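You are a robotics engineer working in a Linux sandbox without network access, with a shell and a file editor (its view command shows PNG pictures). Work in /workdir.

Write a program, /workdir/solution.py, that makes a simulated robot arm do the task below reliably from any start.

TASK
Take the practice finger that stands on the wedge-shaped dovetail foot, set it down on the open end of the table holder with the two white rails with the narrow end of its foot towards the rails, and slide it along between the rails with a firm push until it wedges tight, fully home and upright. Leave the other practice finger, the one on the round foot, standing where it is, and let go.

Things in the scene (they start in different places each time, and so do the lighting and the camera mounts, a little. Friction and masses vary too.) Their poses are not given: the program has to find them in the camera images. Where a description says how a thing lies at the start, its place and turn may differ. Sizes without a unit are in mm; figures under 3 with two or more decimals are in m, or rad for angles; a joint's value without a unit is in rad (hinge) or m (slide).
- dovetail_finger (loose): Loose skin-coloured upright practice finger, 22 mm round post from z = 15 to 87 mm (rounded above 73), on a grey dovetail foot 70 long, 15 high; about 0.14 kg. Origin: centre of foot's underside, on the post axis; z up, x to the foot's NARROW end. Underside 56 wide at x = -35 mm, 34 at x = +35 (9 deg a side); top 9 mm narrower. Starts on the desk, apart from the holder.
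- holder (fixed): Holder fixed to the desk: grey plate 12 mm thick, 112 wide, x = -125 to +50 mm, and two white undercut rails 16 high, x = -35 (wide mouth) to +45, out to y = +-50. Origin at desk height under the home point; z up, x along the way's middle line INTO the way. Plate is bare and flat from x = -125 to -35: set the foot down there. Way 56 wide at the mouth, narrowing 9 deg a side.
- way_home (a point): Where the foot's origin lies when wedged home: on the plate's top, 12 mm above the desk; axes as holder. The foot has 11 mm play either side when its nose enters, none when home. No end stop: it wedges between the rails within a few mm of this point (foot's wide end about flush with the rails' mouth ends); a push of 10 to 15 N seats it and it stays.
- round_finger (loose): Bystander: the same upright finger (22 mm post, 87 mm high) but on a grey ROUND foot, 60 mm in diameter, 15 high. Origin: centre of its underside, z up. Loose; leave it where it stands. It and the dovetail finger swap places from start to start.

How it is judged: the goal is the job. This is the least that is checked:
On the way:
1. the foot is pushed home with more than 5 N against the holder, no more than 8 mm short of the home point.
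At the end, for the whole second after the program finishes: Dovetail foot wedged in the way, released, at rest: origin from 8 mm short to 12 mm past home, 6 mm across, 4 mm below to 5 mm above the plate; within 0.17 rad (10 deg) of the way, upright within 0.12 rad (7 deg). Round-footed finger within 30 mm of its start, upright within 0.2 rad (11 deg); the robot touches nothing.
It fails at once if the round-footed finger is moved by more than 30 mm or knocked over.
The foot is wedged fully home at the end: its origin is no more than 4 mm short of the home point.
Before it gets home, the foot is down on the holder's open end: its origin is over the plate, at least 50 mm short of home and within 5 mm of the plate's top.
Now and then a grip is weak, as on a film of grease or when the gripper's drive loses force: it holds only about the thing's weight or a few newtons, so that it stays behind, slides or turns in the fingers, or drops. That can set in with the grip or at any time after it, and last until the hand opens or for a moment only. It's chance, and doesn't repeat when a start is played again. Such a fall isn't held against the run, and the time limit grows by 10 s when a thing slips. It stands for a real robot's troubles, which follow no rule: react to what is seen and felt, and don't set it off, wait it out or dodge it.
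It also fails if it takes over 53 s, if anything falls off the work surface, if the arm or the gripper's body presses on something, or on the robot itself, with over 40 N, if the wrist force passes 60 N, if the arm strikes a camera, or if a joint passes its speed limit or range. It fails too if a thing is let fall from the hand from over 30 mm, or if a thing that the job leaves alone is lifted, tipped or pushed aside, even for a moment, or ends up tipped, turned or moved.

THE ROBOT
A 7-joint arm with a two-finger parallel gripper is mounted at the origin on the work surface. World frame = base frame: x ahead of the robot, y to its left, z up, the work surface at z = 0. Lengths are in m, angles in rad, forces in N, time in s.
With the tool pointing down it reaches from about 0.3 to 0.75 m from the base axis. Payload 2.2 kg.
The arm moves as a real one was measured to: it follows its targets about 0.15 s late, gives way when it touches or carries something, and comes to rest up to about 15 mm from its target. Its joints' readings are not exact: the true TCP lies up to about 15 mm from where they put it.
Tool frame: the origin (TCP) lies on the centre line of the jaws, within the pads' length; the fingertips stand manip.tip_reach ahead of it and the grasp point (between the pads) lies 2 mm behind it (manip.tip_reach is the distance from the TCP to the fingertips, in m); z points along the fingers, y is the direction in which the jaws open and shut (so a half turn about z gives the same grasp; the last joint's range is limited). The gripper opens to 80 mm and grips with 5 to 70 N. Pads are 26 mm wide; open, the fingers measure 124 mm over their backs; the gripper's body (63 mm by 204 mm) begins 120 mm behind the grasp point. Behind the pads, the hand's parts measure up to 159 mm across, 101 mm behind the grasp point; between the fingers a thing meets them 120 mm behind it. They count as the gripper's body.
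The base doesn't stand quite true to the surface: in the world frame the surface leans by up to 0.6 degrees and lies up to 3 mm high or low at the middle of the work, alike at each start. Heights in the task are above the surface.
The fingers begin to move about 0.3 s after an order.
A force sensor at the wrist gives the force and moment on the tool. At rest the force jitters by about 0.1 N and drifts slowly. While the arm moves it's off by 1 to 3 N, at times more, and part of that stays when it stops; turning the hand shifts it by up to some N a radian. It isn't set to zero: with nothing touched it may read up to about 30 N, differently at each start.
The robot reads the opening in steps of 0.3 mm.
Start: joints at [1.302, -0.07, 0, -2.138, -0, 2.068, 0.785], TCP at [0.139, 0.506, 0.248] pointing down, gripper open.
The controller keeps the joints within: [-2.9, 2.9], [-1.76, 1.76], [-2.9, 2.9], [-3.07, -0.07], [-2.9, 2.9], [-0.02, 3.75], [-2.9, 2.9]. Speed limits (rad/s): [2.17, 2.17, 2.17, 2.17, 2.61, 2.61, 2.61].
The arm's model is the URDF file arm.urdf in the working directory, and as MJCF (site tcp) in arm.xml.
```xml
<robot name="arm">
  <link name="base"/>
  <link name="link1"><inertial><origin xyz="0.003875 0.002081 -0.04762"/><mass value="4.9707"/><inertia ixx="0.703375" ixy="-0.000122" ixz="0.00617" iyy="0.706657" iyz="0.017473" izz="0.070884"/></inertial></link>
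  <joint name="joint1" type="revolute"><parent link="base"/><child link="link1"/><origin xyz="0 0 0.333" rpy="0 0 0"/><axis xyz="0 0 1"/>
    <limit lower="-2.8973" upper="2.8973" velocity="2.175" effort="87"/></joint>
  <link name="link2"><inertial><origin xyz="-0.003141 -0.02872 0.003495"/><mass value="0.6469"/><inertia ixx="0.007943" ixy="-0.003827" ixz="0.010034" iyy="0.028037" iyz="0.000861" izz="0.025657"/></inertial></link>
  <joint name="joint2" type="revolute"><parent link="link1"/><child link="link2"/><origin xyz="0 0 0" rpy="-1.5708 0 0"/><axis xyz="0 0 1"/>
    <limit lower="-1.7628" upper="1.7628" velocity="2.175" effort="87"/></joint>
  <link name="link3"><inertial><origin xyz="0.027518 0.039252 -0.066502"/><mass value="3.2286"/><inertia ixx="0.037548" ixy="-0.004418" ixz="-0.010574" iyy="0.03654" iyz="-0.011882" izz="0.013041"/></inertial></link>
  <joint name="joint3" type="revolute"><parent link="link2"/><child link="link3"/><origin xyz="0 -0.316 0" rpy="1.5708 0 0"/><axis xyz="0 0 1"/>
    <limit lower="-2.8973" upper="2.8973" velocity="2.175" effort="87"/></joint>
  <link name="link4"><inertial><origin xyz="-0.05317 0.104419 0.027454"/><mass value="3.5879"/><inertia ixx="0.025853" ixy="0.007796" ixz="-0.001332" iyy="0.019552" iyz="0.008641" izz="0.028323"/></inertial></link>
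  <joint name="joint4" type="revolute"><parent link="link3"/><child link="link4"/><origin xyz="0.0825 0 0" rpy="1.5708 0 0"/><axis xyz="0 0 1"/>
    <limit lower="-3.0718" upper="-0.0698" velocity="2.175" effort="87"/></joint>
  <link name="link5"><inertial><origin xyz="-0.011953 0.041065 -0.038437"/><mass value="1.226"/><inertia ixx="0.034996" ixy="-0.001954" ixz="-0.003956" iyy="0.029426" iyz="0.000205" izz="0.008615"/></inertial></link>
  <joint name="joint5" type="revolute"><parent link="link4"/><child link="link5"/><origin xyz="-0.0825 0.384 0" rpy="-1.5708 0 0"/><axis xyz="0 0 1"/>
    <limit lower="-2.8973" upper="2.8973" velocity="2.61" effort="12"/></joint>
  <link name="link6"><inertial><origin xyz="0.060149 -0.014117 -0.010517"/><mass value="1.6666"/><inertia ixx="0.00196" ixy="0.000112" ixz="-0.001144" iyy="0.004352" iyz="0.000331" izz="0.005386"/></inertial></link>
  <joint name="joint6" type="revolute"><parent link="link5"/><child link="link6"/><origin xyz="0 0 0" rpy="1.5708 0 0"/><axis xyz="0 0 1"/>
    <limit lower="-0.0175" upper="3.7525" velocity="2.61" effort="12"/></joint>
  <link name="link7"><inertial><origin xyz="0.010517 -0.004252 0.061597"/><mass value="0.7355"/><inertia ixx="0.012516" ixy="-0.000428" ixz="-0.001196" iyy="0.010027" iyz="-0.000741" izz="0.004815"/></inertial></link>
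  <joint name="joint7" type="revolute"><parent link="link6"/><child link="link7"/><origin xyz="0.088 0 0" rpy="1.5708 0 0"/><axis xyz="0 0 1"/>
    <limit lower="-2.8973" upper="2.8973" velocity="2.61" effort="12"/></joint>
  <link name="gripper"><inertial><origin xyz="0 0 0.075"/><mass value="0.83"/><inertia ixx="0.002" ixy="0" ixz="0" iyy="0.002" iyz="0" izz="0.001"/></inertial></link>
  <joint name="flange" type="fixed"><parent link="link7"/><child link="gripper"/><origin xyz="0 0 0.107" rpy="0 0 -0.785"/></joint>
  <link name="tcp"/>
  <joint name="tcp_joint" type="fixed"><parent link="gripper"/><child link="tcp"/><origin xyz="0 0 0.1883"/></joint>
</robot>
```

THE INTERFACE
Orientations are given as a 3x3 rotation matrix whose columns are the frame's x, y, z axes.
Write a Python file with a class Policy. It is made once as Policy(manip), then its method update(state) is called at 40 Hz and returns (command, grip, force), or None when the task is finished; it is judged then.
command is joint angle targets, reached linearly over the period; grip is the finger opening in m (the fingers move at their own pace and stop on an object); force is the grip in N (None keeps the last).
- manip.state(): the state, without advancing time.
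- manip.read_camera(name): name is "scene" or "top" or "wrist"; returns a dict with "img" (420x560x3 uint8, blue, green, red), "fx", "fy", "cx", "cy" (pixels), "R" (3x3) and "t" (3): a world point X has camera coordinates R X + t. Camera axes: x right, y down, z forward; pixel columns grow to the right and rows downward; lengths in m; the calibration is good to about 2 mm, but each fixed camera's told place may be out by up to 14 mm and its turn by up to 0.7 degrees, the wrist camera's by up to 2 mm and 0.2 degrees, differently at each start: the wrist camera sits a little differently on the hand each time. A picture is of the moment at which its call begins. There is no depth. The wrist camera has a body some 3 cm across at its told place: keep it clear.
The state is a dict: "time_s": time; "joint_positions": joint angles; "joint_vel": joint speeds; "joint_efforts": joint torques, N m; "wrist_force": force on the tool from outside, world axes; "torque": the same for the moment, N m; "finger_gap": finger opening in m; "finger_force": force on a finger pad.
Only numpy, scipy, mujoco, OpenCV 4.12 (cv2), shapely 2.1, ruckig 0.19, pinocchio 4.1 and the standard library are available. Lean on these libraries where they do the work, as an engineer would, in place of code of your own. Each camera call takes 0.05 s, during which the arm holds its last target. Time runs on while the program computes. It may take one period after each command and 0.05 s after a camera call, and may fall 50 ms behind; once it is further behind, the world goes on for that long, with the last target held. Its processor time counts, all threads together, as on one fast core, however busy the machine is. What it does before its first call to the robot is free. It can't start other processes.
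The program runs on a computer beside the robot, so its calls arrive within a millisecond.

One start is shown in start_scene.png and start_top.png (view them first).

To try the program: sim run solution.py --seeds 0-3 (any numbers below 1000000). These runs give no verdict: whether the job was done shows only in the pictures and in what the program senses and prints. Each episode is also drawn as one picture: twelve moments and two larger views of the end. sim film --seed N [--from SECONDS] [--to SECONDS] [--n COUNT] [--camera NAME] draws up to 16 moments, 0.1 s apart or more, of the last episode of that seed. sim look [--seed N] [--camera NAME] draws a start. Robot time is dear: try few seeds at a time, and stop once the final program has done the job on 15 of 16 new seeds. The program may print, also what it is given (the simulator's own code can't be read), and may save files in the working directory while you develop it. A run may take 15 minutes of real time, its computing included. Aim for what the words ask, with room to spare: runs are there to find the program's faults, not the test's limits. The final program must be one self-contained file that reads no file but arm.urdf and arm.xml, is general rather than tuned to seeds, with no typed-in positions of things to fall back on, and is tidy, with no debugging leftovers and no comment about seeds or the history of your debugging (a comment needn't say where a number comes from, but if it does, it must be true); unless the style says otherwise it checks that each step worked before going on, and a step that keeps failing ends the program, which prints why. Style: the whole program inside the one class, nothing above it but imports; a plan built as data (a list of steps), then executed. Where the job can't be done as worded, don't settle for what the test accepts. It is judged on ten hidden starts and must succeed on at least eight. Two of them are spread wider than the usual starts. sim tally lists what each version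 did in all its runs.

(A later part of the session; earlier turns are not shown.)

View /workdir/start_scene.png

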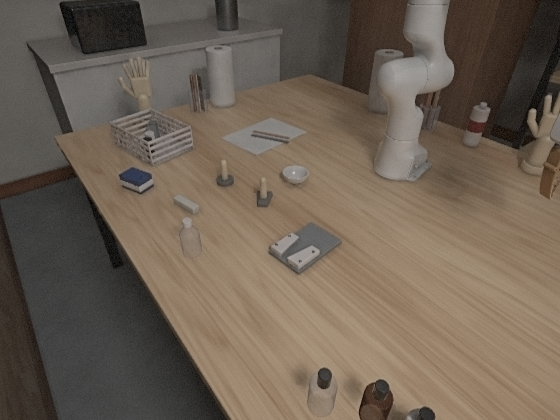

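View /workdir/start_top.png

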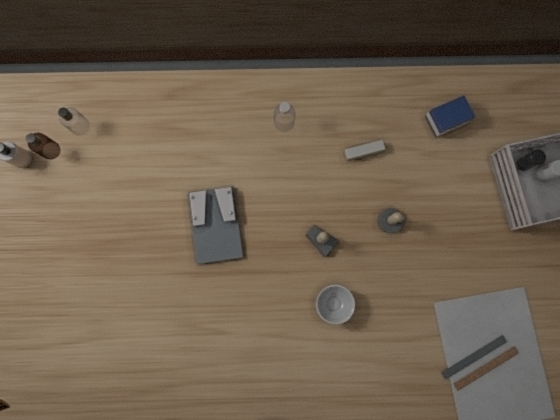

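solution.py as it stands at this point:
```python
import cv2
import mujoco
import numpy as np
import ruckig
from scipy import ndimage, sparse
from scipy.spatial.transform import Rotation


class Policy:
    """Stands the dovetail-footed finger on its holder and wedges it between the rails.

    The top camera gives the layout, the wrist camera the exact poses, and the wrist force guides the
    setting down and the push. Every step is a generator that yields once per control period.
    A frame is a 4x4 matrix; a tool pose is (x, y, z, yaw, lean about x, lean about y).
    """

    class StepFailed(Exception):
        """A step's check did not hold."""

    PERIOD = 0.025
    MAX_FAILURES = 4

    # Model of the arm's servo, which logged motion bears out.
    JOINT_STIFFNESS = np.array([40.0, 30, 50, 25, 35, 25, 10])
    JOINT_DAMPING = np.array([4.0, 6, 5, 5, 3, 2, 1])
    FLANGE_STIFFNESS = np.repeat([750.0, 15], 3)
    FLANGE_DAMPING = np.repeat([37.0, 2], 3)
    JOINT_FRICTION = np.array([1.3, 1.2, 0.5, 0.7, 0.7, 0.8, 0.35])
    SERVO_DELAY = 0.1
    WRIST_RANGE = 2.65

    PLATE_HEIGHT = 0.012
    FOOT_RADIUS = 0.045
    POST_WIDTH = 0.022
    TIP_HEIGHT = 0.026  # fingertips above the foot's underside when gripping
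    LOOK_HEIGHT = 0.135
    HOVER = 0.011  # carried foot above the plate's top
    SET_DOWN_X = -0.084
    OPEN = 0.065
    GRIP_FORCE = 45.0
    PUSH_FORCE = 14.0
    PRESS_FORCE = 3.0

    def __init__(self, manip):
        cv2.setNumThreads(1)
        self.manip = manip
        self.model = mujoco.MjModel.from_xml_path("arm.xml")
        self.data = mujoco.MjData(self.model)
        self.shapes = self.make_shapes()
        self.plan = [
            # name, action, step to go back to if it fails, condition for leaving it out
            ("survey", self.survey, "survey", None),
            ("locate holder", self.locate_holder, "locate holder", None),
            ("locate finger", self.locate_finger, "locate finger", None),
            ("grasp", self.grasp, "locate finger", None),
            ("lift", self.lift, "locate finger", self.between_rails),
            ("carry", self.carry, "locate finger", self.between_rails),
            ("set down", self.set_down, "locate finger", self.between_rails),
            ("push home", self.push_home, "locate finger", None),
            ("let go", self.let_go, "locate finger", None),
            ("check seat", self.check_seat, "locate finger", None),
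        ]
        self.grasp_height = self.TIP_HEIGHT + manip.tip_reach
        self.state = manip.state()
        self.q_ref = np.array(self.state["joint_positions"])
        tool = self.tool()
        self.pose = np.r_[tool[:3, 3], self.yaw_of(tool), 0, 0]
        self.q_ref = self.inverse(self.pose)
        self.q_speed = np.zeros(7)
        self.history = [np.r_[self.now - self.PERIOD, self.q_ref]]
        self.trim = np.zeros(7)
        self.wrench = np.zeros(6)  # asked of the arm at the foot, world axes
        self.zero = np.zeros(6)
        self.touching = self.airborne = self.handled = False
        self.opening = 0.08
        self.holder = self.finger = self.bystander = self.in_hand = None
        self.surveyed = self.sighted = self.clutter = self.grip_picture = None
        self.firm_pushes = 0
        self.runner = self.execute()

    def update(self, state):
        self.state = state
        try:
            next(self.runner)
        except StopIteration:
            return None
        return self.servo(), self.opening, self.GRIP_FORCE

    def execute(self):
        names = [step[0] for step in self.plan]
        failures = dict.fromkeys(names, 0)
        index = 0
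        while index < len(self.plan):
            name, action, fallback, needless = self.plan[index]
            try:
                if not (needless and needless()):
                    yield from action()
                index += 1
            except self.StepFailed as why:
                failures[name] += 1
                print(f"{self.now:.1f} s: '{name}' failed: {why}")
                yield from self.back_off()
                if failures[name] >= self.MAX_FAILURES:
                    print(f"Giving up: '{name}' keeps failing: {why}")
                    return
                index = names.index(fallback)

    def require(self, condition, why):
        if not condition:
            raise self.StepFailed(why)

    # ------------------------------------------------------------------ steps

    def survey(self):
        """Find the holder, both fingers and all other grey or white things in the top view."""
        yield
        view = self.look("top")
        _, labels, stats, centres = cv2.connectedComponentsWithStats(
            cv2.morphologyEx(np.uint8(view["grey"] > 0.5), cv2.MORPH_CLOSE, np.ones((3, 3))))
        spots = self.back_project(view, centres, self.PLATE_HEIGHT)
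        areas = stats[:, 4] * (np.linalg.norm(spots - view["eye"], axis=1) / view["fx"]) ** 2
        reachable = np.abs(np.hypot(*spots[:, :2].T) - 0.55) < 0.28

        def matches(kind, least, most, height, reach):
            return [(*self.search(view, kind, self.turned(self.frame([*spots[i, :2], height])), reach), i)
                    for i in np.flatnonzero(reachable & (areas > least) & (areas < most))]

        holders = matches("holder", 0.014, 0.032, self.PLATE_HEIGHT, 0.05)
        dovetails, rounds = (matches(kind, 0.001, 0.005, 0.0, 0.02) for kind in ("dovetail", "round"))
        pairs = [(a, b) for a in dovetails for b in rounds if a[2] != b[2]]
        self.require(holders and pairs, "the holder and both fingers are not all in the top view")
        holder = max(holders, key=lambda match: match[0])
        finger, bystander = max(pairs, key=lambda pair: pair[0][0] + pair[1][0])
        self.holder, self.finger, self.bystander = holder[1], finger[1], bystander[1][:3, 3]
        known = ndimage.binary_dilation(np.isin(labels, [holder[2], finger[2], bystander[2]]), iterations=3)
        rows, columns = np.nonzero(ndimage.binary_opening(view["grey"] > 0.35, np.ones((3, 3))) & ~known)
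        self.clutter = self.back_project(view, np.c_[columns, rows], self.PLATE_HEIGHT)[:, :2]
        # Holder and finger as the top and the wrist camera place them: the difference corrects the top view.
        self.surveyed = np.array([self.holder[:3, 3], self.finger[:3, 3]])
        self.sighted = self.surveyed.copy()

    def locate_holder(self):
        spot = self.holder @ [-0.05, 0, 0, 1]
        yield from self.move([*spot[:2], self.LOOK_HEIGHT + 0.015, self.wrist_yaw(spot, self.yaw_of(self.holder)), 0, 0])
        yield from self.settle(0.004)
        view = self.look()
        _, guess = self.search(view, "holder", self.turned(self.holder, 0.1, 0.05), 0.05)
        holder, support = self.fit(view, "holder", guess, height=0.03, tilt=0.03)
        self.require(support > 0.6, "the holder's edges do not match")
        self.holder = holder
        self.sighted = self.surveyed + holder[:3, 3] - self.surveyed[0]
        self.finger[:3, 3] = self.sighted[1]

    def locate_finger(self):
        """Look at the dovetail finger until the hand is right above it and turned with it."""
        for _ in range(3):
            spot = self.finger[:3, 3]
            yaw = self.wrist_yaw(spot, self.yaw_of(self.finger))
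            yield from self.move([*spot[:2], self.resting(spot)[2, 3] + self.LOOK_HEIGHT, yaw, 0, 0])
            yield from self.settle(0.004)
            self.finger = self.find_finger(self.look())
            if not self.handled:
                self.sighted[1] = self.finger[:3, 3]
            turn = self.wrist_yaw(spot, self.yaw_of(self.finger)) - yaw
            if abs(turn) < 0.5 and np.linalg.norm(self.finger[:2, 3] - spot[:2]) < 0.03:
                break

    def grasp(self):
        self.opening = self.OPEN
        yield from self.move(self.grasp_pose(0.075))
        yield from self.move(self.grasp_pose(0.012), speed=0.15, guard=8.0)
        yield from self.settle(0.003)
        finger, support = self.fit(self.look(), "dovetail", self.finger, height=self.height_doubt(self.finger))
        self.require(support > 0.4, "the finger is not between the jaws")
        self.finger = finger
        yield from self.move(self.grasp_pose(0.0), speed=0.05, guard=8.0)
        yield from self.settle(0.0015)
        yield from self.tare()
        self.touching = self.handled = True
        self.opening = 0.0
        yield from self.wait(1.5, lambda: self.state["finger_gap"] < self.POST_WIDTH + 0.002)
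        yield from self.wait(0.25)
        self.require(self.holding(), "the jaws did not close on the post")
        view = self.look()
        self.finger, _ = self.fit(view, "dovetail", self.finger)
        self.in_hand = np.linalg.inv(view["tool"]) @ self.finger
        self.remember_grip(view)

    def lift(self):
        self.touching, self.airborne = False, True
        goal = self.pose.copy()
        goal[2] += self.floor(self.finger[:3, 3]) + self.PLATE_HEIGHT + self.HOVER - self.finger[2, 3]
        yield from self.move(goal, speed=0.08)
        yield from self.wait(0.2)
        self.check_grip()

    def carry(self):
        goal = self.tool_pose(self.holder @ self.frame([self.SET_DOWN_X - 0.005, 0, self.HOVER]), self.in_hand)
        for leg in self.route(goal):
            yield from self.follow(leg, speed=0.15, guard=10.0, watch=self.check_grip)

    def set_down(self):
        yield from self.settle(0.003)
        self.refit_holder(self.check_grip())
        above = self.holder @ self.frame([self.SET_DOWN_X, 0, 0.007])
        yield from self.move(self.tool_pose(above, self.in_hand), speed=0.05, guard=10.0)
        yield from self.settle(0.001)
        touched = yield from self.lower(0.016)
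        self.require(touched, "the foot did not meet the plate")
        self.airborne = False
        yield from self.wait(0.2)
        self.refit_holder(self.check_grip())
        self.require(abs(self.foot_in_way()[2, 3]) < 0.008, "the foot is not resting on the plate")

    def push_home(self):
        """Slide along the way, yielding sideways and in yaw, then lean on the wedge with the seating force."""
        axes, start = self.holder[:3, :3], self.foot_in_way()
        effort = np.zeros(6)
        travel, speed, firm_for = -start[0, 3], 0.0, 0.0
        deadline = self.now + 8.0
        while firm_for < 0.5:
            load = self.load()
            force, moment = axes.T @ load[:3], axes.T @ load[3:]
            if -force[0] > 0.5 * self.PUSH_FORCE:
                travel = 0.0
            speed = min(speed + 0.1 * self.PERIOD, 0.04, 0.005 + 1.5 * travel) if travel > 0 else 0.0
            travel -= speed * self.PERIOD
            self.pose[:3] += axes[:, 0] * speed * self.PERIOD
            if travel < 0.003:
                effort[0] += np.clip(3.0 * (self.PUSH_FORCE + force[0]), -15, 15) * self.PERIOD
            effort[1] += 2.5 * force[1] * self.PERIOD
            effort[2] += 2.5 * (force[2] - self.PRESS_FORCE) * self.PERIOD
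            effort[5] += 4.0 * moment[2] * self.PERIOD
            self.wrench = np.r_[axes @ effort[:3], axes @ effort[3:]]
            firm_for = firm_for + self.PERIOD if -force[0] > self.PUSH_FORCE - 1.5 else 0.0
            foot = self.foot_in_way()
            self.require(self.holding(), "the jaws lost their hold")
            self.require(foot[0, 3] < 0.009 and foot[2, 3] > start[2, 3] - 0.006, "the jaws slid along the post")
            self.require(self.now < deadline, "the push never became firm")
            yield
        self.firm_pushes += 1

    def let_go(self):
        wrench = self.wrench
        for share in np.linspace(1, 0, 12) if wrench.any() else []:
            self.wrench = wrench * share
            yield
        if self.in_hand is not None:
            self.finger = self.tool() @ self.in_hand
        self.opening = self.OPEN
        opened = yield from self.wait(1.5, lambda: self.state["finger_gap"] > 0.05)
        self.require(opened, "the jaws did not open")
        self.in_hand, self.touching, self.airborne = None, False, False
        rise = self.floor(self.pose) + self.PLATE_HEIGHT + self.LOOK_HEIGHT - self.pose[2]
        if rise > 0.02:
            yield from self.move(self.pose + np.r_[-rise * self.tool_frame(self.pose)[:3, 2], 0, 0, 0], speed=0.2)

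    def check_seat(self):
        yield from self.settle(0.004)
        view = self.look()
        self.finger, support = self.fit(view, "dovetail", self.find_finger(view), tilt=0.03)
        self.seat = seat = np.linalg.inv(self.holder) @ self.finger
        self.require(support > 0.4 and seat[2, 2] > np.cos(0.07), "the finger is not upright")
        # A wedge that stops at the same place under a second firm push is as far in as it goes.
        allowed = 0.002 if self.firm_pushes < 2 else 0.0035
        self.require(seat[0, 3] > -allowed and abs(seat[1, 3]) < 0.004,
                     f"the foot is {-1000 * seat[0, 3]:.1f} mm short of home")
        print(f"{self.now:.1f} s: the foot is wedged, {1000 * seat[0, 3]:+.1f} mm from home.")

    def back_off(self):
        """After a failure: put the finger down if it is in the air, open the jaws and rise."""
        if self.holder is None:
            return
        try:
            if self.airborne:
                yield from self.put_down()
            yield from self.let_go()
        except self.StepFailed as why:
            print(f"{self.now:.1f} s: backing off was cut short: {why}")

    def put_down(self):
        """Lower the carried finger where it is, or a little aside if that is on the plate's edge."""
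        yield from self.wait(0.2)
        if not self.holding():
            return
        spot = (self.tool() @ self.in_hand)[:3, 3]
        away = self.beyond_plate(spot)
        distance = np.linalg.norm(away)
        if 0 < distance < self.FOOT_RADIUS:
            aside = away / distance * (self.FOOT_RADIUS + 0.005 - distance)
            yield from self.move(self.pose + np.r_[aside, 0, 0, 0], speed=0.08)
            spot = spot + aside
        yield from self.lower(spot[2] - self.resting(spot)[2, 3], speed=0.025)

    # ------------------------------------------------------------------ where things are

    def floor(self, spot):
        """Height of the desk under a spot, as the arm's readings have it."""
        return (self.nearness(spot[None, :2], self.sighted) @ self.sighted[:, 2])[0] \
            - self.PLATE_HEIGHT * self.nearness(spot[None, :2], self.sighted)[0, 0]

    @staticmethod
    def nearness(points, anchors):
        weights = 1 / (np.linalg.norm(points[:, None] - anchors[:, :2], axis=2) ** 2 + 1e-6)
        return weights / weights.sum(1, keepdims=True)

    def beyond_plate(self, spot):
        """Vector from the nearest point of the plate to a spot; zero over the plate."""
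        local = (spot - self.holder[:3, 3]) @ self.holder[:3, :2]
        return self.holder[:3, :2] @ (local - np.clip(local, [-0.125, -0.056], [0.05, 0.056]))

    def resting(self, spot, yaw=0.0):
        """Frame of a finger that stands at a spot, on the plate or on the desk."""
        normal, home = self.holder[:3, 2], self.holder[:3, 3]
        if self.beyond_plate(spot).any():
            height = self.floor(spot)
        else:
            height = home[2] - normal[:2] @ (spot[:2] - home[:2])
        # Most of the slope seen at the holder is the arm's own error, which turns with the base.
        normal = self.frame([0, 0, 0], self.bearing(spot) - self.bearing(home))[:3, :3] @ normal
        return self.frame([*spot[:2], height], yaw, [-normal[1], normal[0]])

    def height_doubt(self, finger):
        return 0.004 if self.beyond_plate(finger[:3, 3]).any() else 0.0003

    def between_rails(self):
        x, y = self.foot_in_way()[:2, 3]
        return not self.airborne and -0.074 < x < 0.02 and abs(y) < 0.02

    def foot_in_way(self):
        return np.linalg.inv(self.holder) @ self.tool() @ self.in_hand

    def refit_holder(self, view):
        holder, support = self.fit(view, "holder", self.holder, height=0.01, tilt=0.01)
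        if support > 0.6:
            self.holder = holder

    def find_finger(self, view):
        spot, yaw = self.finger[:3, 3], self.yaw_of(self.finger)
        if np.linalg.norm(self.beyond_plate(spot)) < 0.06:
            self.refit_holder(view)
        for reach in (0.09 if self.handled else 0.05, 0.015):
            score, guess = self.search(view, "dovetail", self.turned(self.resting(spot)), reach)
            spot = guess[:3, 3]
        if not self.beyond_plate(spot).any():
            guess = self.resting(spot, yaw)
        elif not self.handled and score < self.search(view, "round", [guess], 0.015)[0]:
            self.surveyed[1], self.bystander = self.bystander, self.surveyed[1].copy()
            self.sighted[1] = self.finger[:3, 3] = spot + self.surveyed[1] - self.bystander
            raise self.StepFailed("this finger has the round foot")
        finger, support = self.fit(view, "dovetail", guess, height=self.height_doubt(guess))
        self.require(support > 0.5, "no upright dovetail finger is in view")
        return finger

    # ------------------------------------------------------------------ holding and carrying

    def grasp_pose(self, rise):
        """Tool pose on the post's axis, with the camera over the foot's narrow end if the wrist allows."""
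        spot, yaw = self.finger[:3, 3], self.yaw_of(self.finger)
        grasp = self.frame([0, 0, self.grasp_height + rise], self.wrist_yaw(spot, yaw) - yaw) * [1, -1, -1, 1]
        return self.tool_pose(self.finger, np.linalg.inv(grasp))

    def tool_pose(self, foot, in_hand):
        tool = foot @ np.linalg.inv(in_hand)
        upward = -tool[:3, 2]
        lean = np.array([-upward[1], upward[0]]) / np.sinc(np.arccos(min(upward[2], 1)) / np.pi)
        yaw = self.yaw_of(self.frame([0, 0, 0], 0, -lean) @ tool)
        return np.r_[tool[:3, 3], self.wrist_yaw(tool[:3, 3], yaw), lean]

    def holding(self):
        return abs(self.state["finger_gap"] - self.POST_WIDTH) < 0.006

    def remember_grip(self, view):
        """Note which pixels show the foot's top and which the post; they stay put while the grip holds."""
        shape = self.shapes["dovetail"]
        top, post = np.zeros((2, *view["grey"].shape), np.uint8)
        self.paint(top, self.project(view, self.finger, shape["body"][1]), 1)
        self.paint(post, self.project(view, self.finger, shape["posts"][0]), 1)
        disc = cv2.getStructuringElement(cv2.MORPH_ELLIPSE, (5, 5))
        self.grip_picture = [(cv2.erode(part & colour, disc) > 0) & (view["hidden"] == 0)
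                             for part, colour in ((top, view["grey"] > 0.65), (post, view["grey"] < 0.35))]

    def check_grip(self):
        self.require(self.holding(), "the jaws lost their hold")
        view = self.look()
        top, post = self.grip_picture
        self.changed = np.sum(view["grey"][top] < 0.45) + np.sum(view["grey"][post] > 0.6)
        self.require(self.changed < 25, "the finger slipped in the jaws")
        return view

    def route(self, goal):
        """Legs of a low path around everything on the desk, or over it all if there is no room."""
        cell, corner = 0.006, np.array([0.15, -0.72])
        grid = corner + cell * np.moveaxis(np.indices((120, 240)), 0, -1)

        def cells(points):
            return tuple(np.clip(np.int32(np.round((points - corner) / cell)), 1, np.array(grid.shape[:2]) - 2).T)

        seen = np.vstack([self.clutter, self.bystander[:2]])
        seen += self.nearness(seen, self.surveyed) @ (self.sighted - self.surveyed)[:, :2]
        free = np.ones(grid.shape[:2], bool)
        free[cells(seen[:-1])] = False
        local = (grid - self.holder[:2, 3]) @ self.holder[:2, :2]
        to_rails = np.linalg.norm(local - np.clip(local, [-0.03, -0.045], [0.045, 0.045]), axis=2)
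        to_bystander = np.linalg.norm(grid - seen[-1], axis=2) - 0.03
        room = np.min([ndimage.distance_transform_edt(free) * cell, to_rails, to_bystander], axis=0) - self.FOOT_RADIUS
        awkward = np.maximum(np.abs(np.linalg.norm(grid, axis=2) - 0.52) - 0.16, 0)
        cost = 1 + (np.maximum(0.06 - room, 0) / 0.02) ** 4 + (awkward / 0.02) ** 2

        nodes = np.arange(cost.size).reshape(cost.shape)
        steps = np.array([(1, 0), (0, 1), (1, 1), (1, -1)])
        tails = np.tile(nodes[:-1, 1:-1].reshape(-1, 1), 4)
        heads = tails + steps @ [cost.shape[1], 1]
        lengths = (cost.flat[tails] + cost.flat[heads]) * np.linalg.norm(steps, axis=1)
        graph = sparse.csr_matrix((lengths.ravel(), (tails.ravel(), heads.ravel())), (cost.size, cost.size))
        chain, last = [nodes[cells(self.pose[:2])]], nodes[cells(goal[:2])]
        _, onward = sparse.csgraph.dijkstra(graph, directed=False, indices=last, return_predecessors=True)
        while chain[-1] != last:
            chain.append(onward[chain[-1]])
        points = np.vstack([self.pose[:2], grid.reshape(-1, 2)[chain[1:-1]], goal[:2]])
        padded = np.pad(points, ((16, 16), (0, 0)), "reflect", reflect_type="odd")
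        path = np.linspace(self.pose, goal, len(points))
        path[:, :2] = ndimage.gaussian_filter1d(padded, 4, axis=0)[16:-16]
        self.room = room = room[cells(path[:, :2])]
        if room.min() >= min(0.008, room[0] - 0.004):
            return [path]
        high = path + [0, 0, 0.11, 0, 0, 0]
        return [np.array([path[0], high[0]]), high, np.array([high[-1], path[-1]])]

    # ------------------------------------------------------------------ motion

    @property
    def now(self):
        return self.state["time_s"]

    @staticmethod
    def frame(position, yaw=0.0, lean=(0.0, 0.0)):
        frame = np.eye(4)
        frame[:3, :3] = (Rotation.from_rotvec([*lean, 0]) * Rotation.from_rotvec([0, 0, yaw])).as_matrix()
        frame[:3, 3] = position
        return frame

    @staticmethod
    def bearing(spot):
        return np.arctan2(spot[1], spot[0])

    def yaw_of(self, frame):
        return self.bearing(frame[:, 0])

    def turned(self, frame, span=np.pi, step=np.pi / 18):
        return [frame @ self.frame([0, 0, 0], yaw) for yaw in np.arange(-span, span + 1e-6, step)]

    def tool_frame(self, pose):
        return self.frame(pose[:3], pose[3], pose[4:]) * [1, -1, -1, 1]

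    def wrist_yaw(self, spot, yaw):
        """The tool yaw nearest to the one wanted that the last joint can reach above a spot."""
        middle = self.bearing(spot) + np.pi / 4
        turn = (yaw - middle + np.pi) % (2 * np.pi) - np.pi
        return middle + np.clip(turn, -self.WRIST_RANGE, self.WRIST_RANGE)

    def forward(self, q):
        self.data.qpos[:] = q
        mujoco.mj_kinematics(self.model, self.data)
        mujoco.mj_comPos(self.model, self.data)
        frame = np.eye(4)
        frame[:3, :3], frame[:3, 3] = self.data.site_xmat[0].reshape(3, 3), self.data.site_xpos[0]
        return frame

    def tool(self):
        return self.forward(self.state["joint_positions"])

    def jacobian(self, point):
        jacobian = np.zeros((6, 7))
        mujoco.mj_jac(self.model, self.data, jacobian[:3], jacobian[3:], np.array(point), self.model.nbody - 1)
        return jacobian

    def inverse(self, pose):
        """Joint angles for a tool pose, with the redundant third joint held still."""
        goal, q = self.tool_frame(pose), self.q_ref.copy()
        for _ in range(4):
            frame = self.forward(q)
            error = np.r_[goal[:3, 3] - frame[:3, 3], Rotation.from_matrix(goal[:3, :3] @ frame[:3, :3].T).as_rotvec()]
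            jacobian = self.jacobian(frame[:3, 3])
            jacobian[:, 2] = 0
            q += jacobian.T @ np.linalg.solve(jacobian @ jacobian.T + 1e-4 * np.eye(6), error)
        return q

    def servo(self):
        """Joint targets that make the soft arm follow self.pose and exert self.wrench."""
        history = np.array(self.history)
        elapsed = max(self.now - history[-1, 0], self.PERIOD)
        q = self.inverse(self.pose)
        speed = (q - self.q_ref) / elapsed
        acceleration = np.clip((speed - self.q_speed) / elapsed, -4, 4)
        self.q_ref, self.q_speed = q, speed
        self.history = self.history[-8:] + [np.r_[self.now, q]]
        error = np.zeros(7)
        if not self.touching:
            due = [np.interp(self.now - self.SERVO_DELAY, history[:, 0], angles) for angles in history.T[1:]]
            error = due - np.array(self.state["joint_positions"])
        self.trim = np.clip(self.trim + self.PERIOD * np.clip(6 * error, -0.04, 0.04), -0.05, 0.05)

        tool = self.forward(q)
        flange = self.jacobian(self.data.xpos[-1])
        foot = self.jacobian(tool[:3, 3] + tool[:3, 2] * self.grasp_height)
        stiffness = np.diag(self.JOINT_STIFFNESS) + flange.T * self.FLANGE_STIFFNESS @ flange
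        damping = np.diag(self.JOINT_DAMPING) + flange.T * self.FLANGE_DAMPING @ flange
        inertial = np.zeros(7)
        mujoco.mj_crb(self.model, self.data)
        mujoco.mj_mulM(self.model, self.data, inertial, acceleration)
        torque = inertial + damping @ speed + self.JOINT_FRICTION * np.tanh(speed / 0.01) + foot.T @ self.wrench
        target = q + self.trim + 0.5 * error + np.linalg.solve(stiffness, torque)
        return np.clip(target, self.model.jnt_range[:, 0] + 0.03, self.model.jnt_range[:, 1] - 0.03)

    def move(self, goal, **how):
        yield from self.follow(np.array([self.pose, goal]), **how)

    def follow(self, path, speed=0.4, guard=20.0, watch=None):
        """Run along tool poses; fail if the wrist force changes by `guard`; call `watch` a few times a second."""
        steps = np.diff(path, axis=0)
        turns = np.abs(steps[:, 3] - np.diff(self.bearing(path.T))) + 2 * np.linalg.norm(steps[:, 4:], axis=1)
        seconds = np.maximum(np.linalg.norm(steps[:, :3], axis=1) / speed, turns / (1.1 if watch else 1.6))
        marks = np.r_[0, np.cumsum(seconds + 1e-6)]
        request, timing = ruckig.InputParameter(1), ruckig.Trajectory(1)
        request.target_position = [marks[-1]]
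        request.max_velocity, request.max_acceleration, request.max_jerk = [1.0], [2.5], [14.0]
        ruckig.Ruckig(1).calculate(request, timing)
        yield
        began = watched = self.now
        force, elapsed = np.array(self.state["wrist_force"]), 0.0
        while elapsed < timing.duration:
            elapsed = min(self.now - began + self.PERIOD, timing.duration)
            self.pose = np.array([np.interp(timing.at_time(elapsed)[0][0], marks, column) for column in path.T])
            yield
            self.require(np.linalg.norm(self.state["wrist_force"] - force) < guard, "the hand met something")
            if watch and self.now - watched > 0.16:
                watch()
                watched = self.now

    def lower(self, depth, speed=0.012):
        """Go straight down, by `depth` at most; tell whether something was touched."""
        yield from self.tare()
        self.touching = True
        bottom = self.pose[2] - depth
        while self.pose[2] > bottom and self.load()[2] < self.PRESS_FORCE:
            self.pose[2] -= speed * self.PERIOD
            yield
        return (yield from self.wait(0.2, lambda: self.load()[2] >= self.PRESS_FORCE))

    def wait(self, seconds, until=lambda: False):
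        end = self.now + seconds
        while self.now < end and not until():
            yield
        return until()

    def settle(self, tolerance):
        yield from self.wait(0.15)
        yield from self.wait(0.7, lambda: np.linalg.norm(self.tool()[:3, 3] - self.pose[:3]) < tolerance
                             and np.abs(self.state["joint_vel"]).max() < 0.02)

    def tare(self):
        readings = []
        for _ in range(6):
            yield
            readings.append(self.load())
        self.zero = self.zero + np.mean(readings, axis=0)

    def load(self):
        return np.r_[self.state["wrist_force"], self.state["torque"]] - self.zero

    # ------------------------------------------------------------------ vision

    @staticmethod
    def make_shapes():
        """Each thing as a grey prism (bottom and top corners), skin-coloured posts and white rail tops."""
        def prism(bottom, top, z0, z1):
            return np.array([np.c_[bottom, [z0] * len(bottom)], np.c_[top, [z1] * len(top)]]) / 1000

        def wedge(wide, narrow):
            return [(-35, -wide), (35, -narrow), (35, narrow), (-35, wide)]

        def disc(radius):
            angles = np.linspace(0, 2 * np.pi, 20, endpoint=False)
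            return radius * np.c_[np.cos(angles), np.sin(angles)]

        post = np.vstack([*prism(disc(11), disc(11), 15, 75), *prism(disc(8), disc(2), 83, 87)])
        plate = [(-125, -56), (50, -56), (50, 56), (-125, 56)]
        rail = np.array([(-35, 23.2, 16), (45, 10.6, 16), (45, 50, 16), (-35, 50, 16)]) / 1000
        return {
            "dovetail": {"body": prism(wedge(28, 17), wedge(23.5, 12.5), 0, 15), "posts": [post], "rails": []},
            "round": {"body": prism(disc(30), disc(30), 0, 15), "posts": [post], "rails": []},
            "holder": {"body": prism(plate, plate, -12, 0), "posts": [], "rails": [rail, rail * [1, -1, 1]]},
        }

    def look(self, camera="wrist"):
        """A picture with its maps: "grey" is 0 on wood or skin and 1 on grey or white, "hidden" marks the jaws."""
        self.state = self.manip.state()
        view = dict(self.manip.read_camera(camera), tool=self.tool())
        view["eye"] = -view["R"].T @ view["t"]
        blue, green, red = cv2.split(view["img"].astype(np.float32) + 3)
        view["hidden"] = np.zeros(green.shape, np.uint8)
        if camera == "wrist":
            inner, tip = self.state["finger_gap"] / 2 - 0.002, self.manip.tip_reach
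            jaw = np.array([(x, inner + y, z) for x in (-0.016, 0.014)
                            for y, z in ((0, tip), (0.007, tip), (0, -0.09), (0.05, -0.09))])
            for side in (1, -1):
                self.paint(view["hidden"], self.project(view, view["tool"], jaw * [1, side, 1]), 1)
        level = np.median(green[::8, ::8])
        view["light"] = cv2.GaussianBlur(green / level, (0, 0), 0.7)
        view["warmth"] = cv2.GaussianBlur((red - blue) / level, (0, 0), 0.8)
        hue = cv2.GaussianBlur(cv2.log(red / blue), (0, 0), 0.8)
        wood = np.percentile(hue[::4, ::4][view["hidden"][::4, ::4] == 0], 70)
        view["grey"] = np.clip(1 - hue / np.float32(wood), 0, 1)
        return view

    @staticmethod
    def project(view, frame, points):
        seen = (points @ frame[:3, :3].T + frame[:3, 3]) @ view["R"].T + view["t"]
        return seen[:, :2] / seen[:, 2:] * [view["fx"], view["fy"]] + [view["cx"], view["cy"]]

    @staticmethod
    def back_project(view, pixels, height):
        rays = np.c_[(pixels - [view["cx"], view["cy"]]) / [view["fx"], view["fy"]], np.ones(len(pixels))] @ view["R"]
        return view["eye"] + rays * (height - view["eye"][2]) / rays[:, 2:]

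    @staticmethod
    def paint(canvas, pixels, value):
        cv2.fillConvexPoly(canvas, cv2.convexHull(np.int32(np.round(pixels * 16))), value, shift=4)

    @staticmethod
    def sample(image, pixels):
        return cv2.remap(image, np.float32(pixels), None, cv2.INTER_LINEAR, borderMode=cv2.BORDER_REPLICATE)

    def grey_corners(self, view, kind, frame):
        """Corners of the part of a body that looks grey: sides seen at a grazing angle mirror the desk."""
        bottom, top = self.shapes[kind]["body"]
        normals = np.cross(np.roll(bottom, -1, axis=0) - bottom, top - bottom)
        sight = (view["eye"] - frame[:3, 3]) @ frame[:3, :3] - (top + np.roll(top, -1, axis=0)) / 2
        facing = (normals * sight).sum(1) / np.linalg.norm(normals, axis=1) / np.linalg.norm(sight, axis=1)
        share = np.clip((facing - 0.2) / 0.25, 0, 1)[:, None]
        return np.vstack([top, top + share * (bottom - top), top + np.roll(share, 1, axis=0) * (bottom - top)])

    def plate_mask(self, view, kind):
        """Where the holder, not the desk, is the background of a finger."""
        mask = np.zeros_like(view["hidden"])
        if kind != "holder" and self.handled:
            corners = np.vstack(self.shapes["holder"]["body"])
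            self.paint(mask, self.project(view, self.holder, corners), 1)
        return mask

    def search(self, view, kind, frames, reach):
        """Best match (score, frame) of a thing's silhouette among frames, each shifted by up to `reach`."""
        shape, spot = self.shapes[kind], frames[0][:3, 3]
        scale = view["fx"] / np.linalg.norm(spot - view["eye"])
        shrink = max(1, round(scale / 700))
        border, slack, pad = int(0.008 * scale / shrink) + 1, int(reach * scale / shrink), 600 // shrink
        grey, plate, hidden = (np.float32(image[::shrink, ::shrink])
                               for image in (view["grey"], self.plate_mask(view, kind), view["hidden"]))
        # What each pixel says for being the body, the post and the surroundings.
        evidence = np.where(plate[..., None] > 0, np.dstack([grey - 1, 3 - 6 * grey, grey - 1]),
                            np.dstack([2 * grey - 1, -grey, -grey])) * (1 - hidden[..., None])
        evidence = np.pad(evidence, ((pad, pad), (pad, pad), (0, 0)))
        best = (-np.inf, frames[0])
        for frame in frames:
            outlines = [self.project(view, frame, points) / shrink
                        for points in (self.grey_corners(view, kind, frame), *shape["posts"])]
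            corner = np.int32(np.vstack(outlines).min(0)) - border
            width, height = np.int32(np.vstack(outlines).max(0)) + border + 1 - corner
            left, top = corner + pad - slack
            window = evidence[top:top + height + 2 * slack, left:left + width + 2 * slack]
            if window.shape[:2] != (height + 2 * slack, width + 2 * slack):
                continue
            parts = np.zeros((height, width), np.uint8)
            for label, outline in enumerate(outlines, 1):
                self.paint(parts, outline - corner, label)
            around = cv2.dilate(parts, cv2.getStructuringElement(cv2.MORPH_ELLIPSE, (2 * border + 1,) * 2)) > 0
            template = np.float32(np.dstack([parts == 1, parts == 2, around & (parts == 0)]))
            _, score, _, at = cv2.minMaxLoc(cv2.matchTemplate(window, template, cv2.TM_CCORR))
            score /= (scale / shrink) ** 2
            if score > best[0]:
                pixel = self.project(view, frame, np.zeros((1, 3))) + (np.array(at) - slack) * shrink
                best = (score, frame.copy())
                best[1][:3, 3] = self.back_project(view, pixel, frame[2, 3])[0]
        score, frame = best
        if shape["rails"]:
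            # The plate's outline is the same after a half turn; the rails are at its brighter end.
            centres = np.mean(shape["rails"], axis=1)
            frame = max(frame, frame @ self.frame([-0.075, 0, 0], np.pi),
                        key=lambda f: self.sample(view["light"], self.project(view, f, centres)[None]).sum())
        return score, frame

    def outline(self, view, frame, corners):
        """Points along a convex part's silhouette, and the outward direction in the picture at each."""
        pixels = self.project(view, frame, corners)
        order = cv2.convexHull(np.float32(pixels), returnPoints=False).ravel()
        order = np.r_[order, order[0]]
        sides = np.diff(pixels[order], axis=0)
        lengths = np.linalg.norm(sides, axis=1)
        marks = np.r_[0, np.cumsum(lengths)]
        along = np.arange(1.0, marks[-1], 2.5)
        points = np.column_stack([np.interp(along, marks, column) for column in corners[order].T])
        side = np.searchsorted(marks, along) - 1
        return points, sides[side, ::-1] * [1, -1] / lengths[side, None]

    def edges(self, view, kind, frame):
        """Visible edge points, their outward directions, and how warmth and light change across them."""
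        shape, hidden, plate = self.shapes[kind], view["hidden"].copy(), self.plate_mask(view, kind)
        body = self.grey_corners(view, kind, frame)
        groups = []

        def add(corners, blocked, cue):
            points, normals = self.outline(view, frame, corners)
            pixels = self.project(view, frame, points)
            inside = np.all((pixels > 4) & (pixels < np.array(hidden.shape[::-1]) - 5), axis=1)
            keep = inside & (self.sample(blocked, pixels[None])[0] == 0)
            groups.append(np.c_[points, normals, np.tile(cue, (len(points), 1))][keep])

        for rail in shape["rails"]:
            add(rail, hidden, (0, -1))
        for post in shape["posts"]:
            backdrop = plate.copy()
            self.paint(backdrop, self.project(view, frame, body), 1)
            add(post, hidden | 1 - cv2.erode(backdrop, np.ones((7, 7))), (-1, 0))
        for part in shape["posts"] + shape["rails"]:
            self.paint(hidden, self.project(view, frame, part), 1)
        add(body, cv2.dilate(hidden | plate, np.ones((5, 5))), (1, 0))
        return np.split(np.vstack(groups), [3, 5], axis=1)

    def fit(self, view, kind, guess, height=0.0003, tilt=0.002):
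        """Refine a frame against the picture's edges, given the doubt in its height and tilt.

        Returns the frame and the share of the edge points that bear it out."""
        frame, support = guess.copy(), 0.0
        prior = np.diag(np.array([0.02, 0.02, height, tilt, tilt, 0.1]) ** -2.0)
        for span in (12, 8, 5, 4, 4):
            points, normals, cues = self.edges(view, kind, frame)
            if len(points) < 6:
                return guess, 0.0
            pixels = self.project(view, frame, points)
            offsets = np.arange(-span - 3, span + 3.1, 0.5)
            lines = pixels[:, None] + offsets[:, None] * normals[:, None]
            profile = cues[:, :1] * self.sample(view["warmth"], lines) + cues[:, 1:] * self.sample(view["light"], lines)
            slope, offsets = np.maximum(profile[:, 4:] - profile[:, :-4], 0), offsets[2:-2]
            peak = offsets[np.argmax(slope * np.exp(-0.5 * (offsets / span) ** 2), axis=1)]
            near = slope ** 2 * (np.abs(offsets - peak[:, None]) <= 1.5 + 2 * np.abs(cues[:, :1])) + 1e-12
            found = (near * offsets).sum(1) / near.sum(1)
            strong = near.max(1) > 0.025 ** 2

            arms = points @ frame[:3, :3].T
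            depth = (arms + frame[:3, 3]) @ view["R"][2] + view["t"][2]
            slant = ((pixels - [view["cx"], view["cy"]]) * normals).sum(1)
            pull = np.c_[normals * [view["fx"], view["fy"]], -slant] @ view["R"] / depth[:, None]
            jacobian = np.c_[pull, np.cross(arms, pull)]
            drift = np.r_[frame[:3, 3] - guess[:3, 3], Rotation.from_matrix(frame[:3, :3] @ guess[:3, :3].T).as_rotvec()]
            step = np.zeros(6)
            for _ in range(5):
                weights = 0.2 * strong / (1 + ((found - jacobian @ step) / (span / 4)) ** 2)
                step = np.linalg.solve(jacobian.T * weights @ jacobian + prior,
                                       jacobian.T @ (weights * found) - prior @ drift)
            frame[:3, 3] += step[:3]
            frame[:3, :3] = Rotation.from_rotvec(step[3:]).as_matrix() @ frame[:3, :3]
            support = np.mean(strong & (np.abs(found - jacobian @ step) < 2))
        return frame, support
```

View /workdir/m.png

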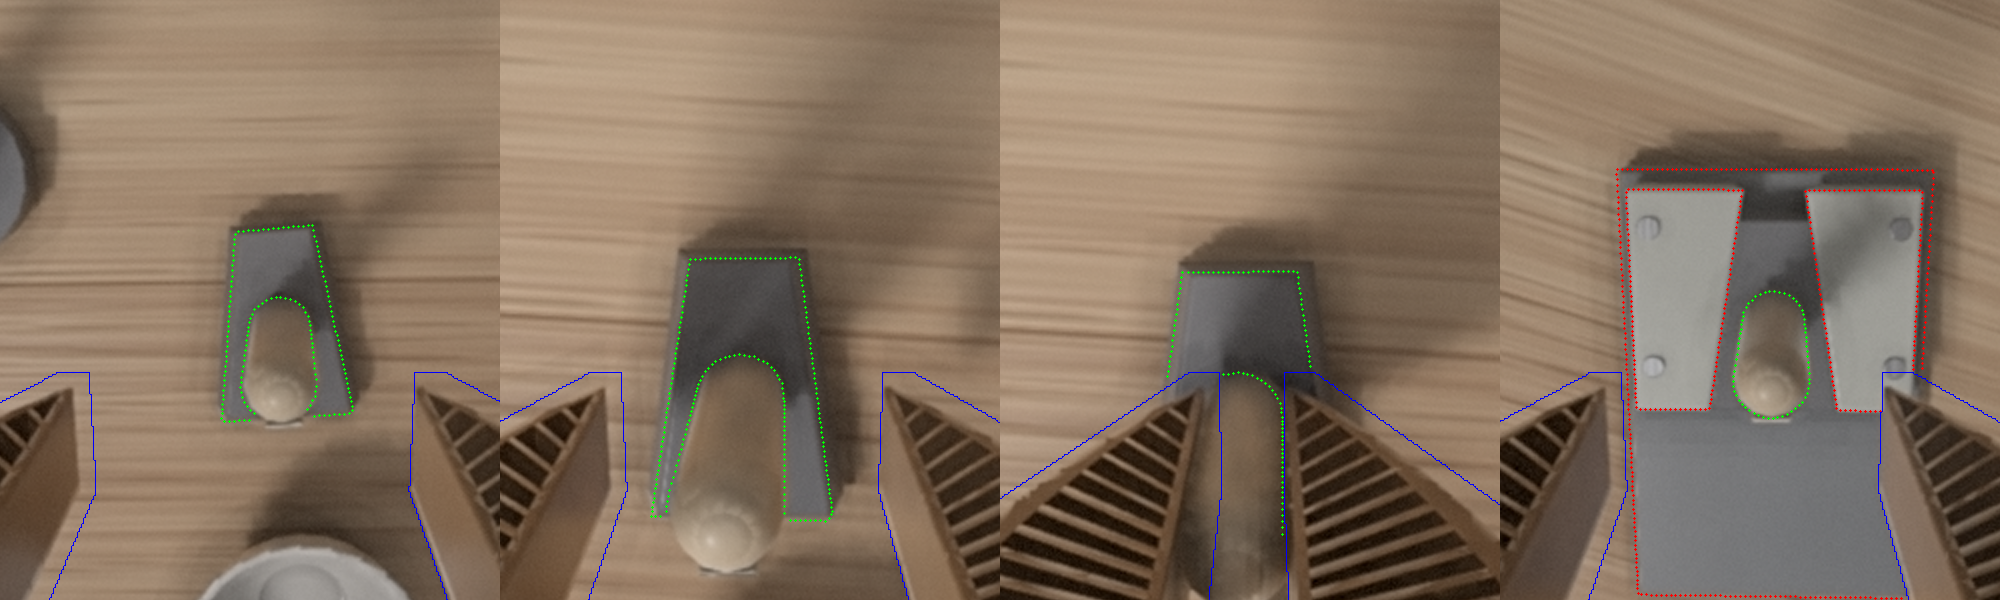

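```bash
cd /workdir; python - <<'E'
import re
s=open('solution.py').read()
a=s.index('    def grey_corners');b=s.index('    def plate_mask')
s=s[:a]+s[b:]
s=s.replace('''        best = (-np.inf, frames[0])
        for frame in frames:
            outlines = [self.project(view, frame, points) / shrink
                        for points in (self.grey_corners(view, kind, frame), *shape["posts"])]
''','''        body = np.vstack([shape["body"].mean(0), shape["body"][1]])
        best = (-np.inf, frames[0])
        for frame in frames:
            outlines = [self.project(view, frame, points) / shrink for points in (body, *shape["posts"])]
''')
a=s.index('    def outline(');b=s.index('    def fit(')
s=s[:a]+'''    def outline(self, view, frame, bottom, top):
        """Rows of: a point on a convex top's outline, the one below it, the outward direction in the picture,
        and the share of the colour step that falls at the lower point (a side seen edge-on mirrors the desk)."""
        pixels = self.project(view, frame, top)
        order = cv2.convexHull(np.float32(pixels), returnPoints=False).ravel()
        order = np.r_[order, order[0]]
        sides = np.diff(pixels[order], axis=0)
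        lengths = np.linalg.norm(sides, axis=1)
        marks = np.r_[0, np.cumsum(lengths)]
        along = np.arange(1.0, marks[-1], 2.5)
        side = np.searchsorted(marks, along) - 1
        upper, lower = (np.column_stack([np.interp(along, marks, c) for c in ring[order].T]) for ring in (top, bottom))
        faces = np.cross(np.diff(top[order], axis=0)[side], lower - upper)
        sight = (view["eye"] - frame[:3, 3]) @ frame[:3, :3] - upper
        facing = (faces * sight).sum(1) / (np.linalg.norm(faces, axis=1) * np.linalg.norm(sight, axis=1) + 1e-12)
        return np.c_[upper, lower, sides[side, ::-1] * [1, -1] / lengths[side, None], np.clip(2.5 * facing - 0.25, 0, 1)]

    def edges(self, view, kind, frame):
        """A thing's visible outline rows, split into columns, and how warmth and light change across each."""
        shape, hidden, plate = self.shapes[kind], view["hidden"].copy(), self.plate_mask(view, kind)
        groups = []

        def add(bottom, top, blocked, cue):
            rows = self.outline(view, frame, bottom, top)
            pixels = self.project(view, frame, rows[:, :3])
            inside = np.all((pixels > 4) & (pixels < np.array(hidden.shape[::-1]) - 5), axis=1)
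            keep = inside & (self.sample(blocked, pixels[None])[0] == 0)
            groups.append(np.c_[rows, np.tile(cue, (len(rows), 1))][keep])

        for rail in shape["rails"]:
            add(rail, rail, hidden, (0, -1))
        for post in shape["posts"]:
            backdrop = plate.copy()
            self.paint(backdrop, self.project(view, frame, shape["body"][1]), 1)
            add(post, post, hidden | 1 - cv2.erode(backdrop, np.ones((5, 5))), (-1, 0))
        for part in shape["posts"] + shape["rails"]:
            self.paint(hidden, self.project(view, frame, part), 1)
        add(*shape["body"], cv2.dilate(hidden | plate, np.ones((5, 5))), (1, 0))
        return np.split(np.vstack(groups), [3, 6, 8, 9], axis=1)

'''+s[b:]
s=s.replace("points, normals, cues = self.edges","points, lower, normals, share, cues = self.edges")
s=s.replace('''            lines = pixels[:, None] + offsets[:, None] * normals[:, None]
            profile = cues[:, :1] * self.sample(view["warmth"], lines) + cues[:, 1:] * self.sample(view["light"], lines)
''','''            profile = 0.0
            for centres, weight in ((pixels, 1 - share), (self.project(view, frame, lower), share)):
                lines = centres[:, None] + offsets[:, None] * normals[:, None]
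                profile += weight * (cues[:, :1] * self.sample(view["warmth"], lines)
                                     + cues[:, 1:] * self.sample(view["light"], lines))
''').replace("<= 1.5 + 2 * np.abs(cues[:, :1]))","<= 2)")
open('solution.py','w').write(s)
E
python t5.py
```

View /workdir/m.png

```text
survey 0.37684059143066406
[496.  260.4  12. ] yaw 20.00 up [0.0, 0.0]
[ 451.4 -197.3    0. ] yaw -0.00 up [0.0, 0.0]
[ 0.5 -0.1  0. ]
[517.2 244.6  16.4] yaw 19.02 up [-1.48, 0.27] 1.0
[ 468.2 -222.7    4.4] yaw 4.60 up [-0.8, 1.25] 0.15 free z [ 468.2 -222.7    4.4] yaw 4.63 up [-0.79, 1.25] 533.0097821274611 -610.4100618300132
[ 467.9 -226.1    2.6] yaw 4.68 up [-0.81, 1.25] 0.18 free z [ 467.8 -226.4    1.7] yaw 4.75 up [-0.81, 1.25] 956.1612455611859 228.98429009881286
[ 471.6 -221.5    3.1] yaw 4.53 up [-0.81, 1.25] 0.18 free z [ 471.6 -221.4    2.8] yaw 4.59 up [-0.8, 1.24] 1090.7023639543777 3.8332035728502634
survey 0.3822751045227051
[690.7 179.4  12. ] yaw -20.00 up [0.0, 0.0]
[ 428.4 -372.8    0. ] yaw -160.00 up [0.0, 0.0]
[ 0.6 -0.1  0. ]
[686.  173.   15.6] yaw -15.65 up [-1.42, 0.86] 1.0
[ 419.1 -383.7    8. ] yaw -160.13 up [-0.05, 1.65] 0.16 free z [ 419.8 -383.6   11.6] yaw -160.32 up [-0.04, 1.65] 487.22956168207884 -500.5664245542262
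[ 420.4 -385.6    3.1] yaw -160.38 up [-0.05, 1.66] 0.17 free z [ 420.3 -385.7    3. ] yaw -160.37 up [-0.05, 1.65] 784.4864103580863 -71.29864535215535
[ 419.7 -380.5    1.8] yaw -160.51 up [-0.05, 1.66] 0.18 free z [ 419.7 -380.4    1.2] yaw -160.48 up [-0.04, 1.67] 897.5840505488983 -61.65902761247523
[ 467.8 -223.     4.4] yaw 4.54 up [-0.79, 1.07]
[ 467.1 -220.6    2.5] yaw 4.73 up [-0.8, 1.0] 1.0
[ 467.2 -219.4    2.5] yaw 4.55 up [-0.8, 1.01] 0.9864864864864865
[np.int64(2620), np.int64(3472)]
0 0 0 0 0 0 0 0 0 0 0 0 0 0 0 [-81.2   0.1   3.1] yaw -0.23 up [-0.57, 0.43]
0.2095317840576172 [-1.2 -0.1 -0. ] yaw 0.54 up [-0.0, -0.02]
[-1.4  0.  -0. ] yaw 1.18 up [0.26, -0.17] 1.0
```

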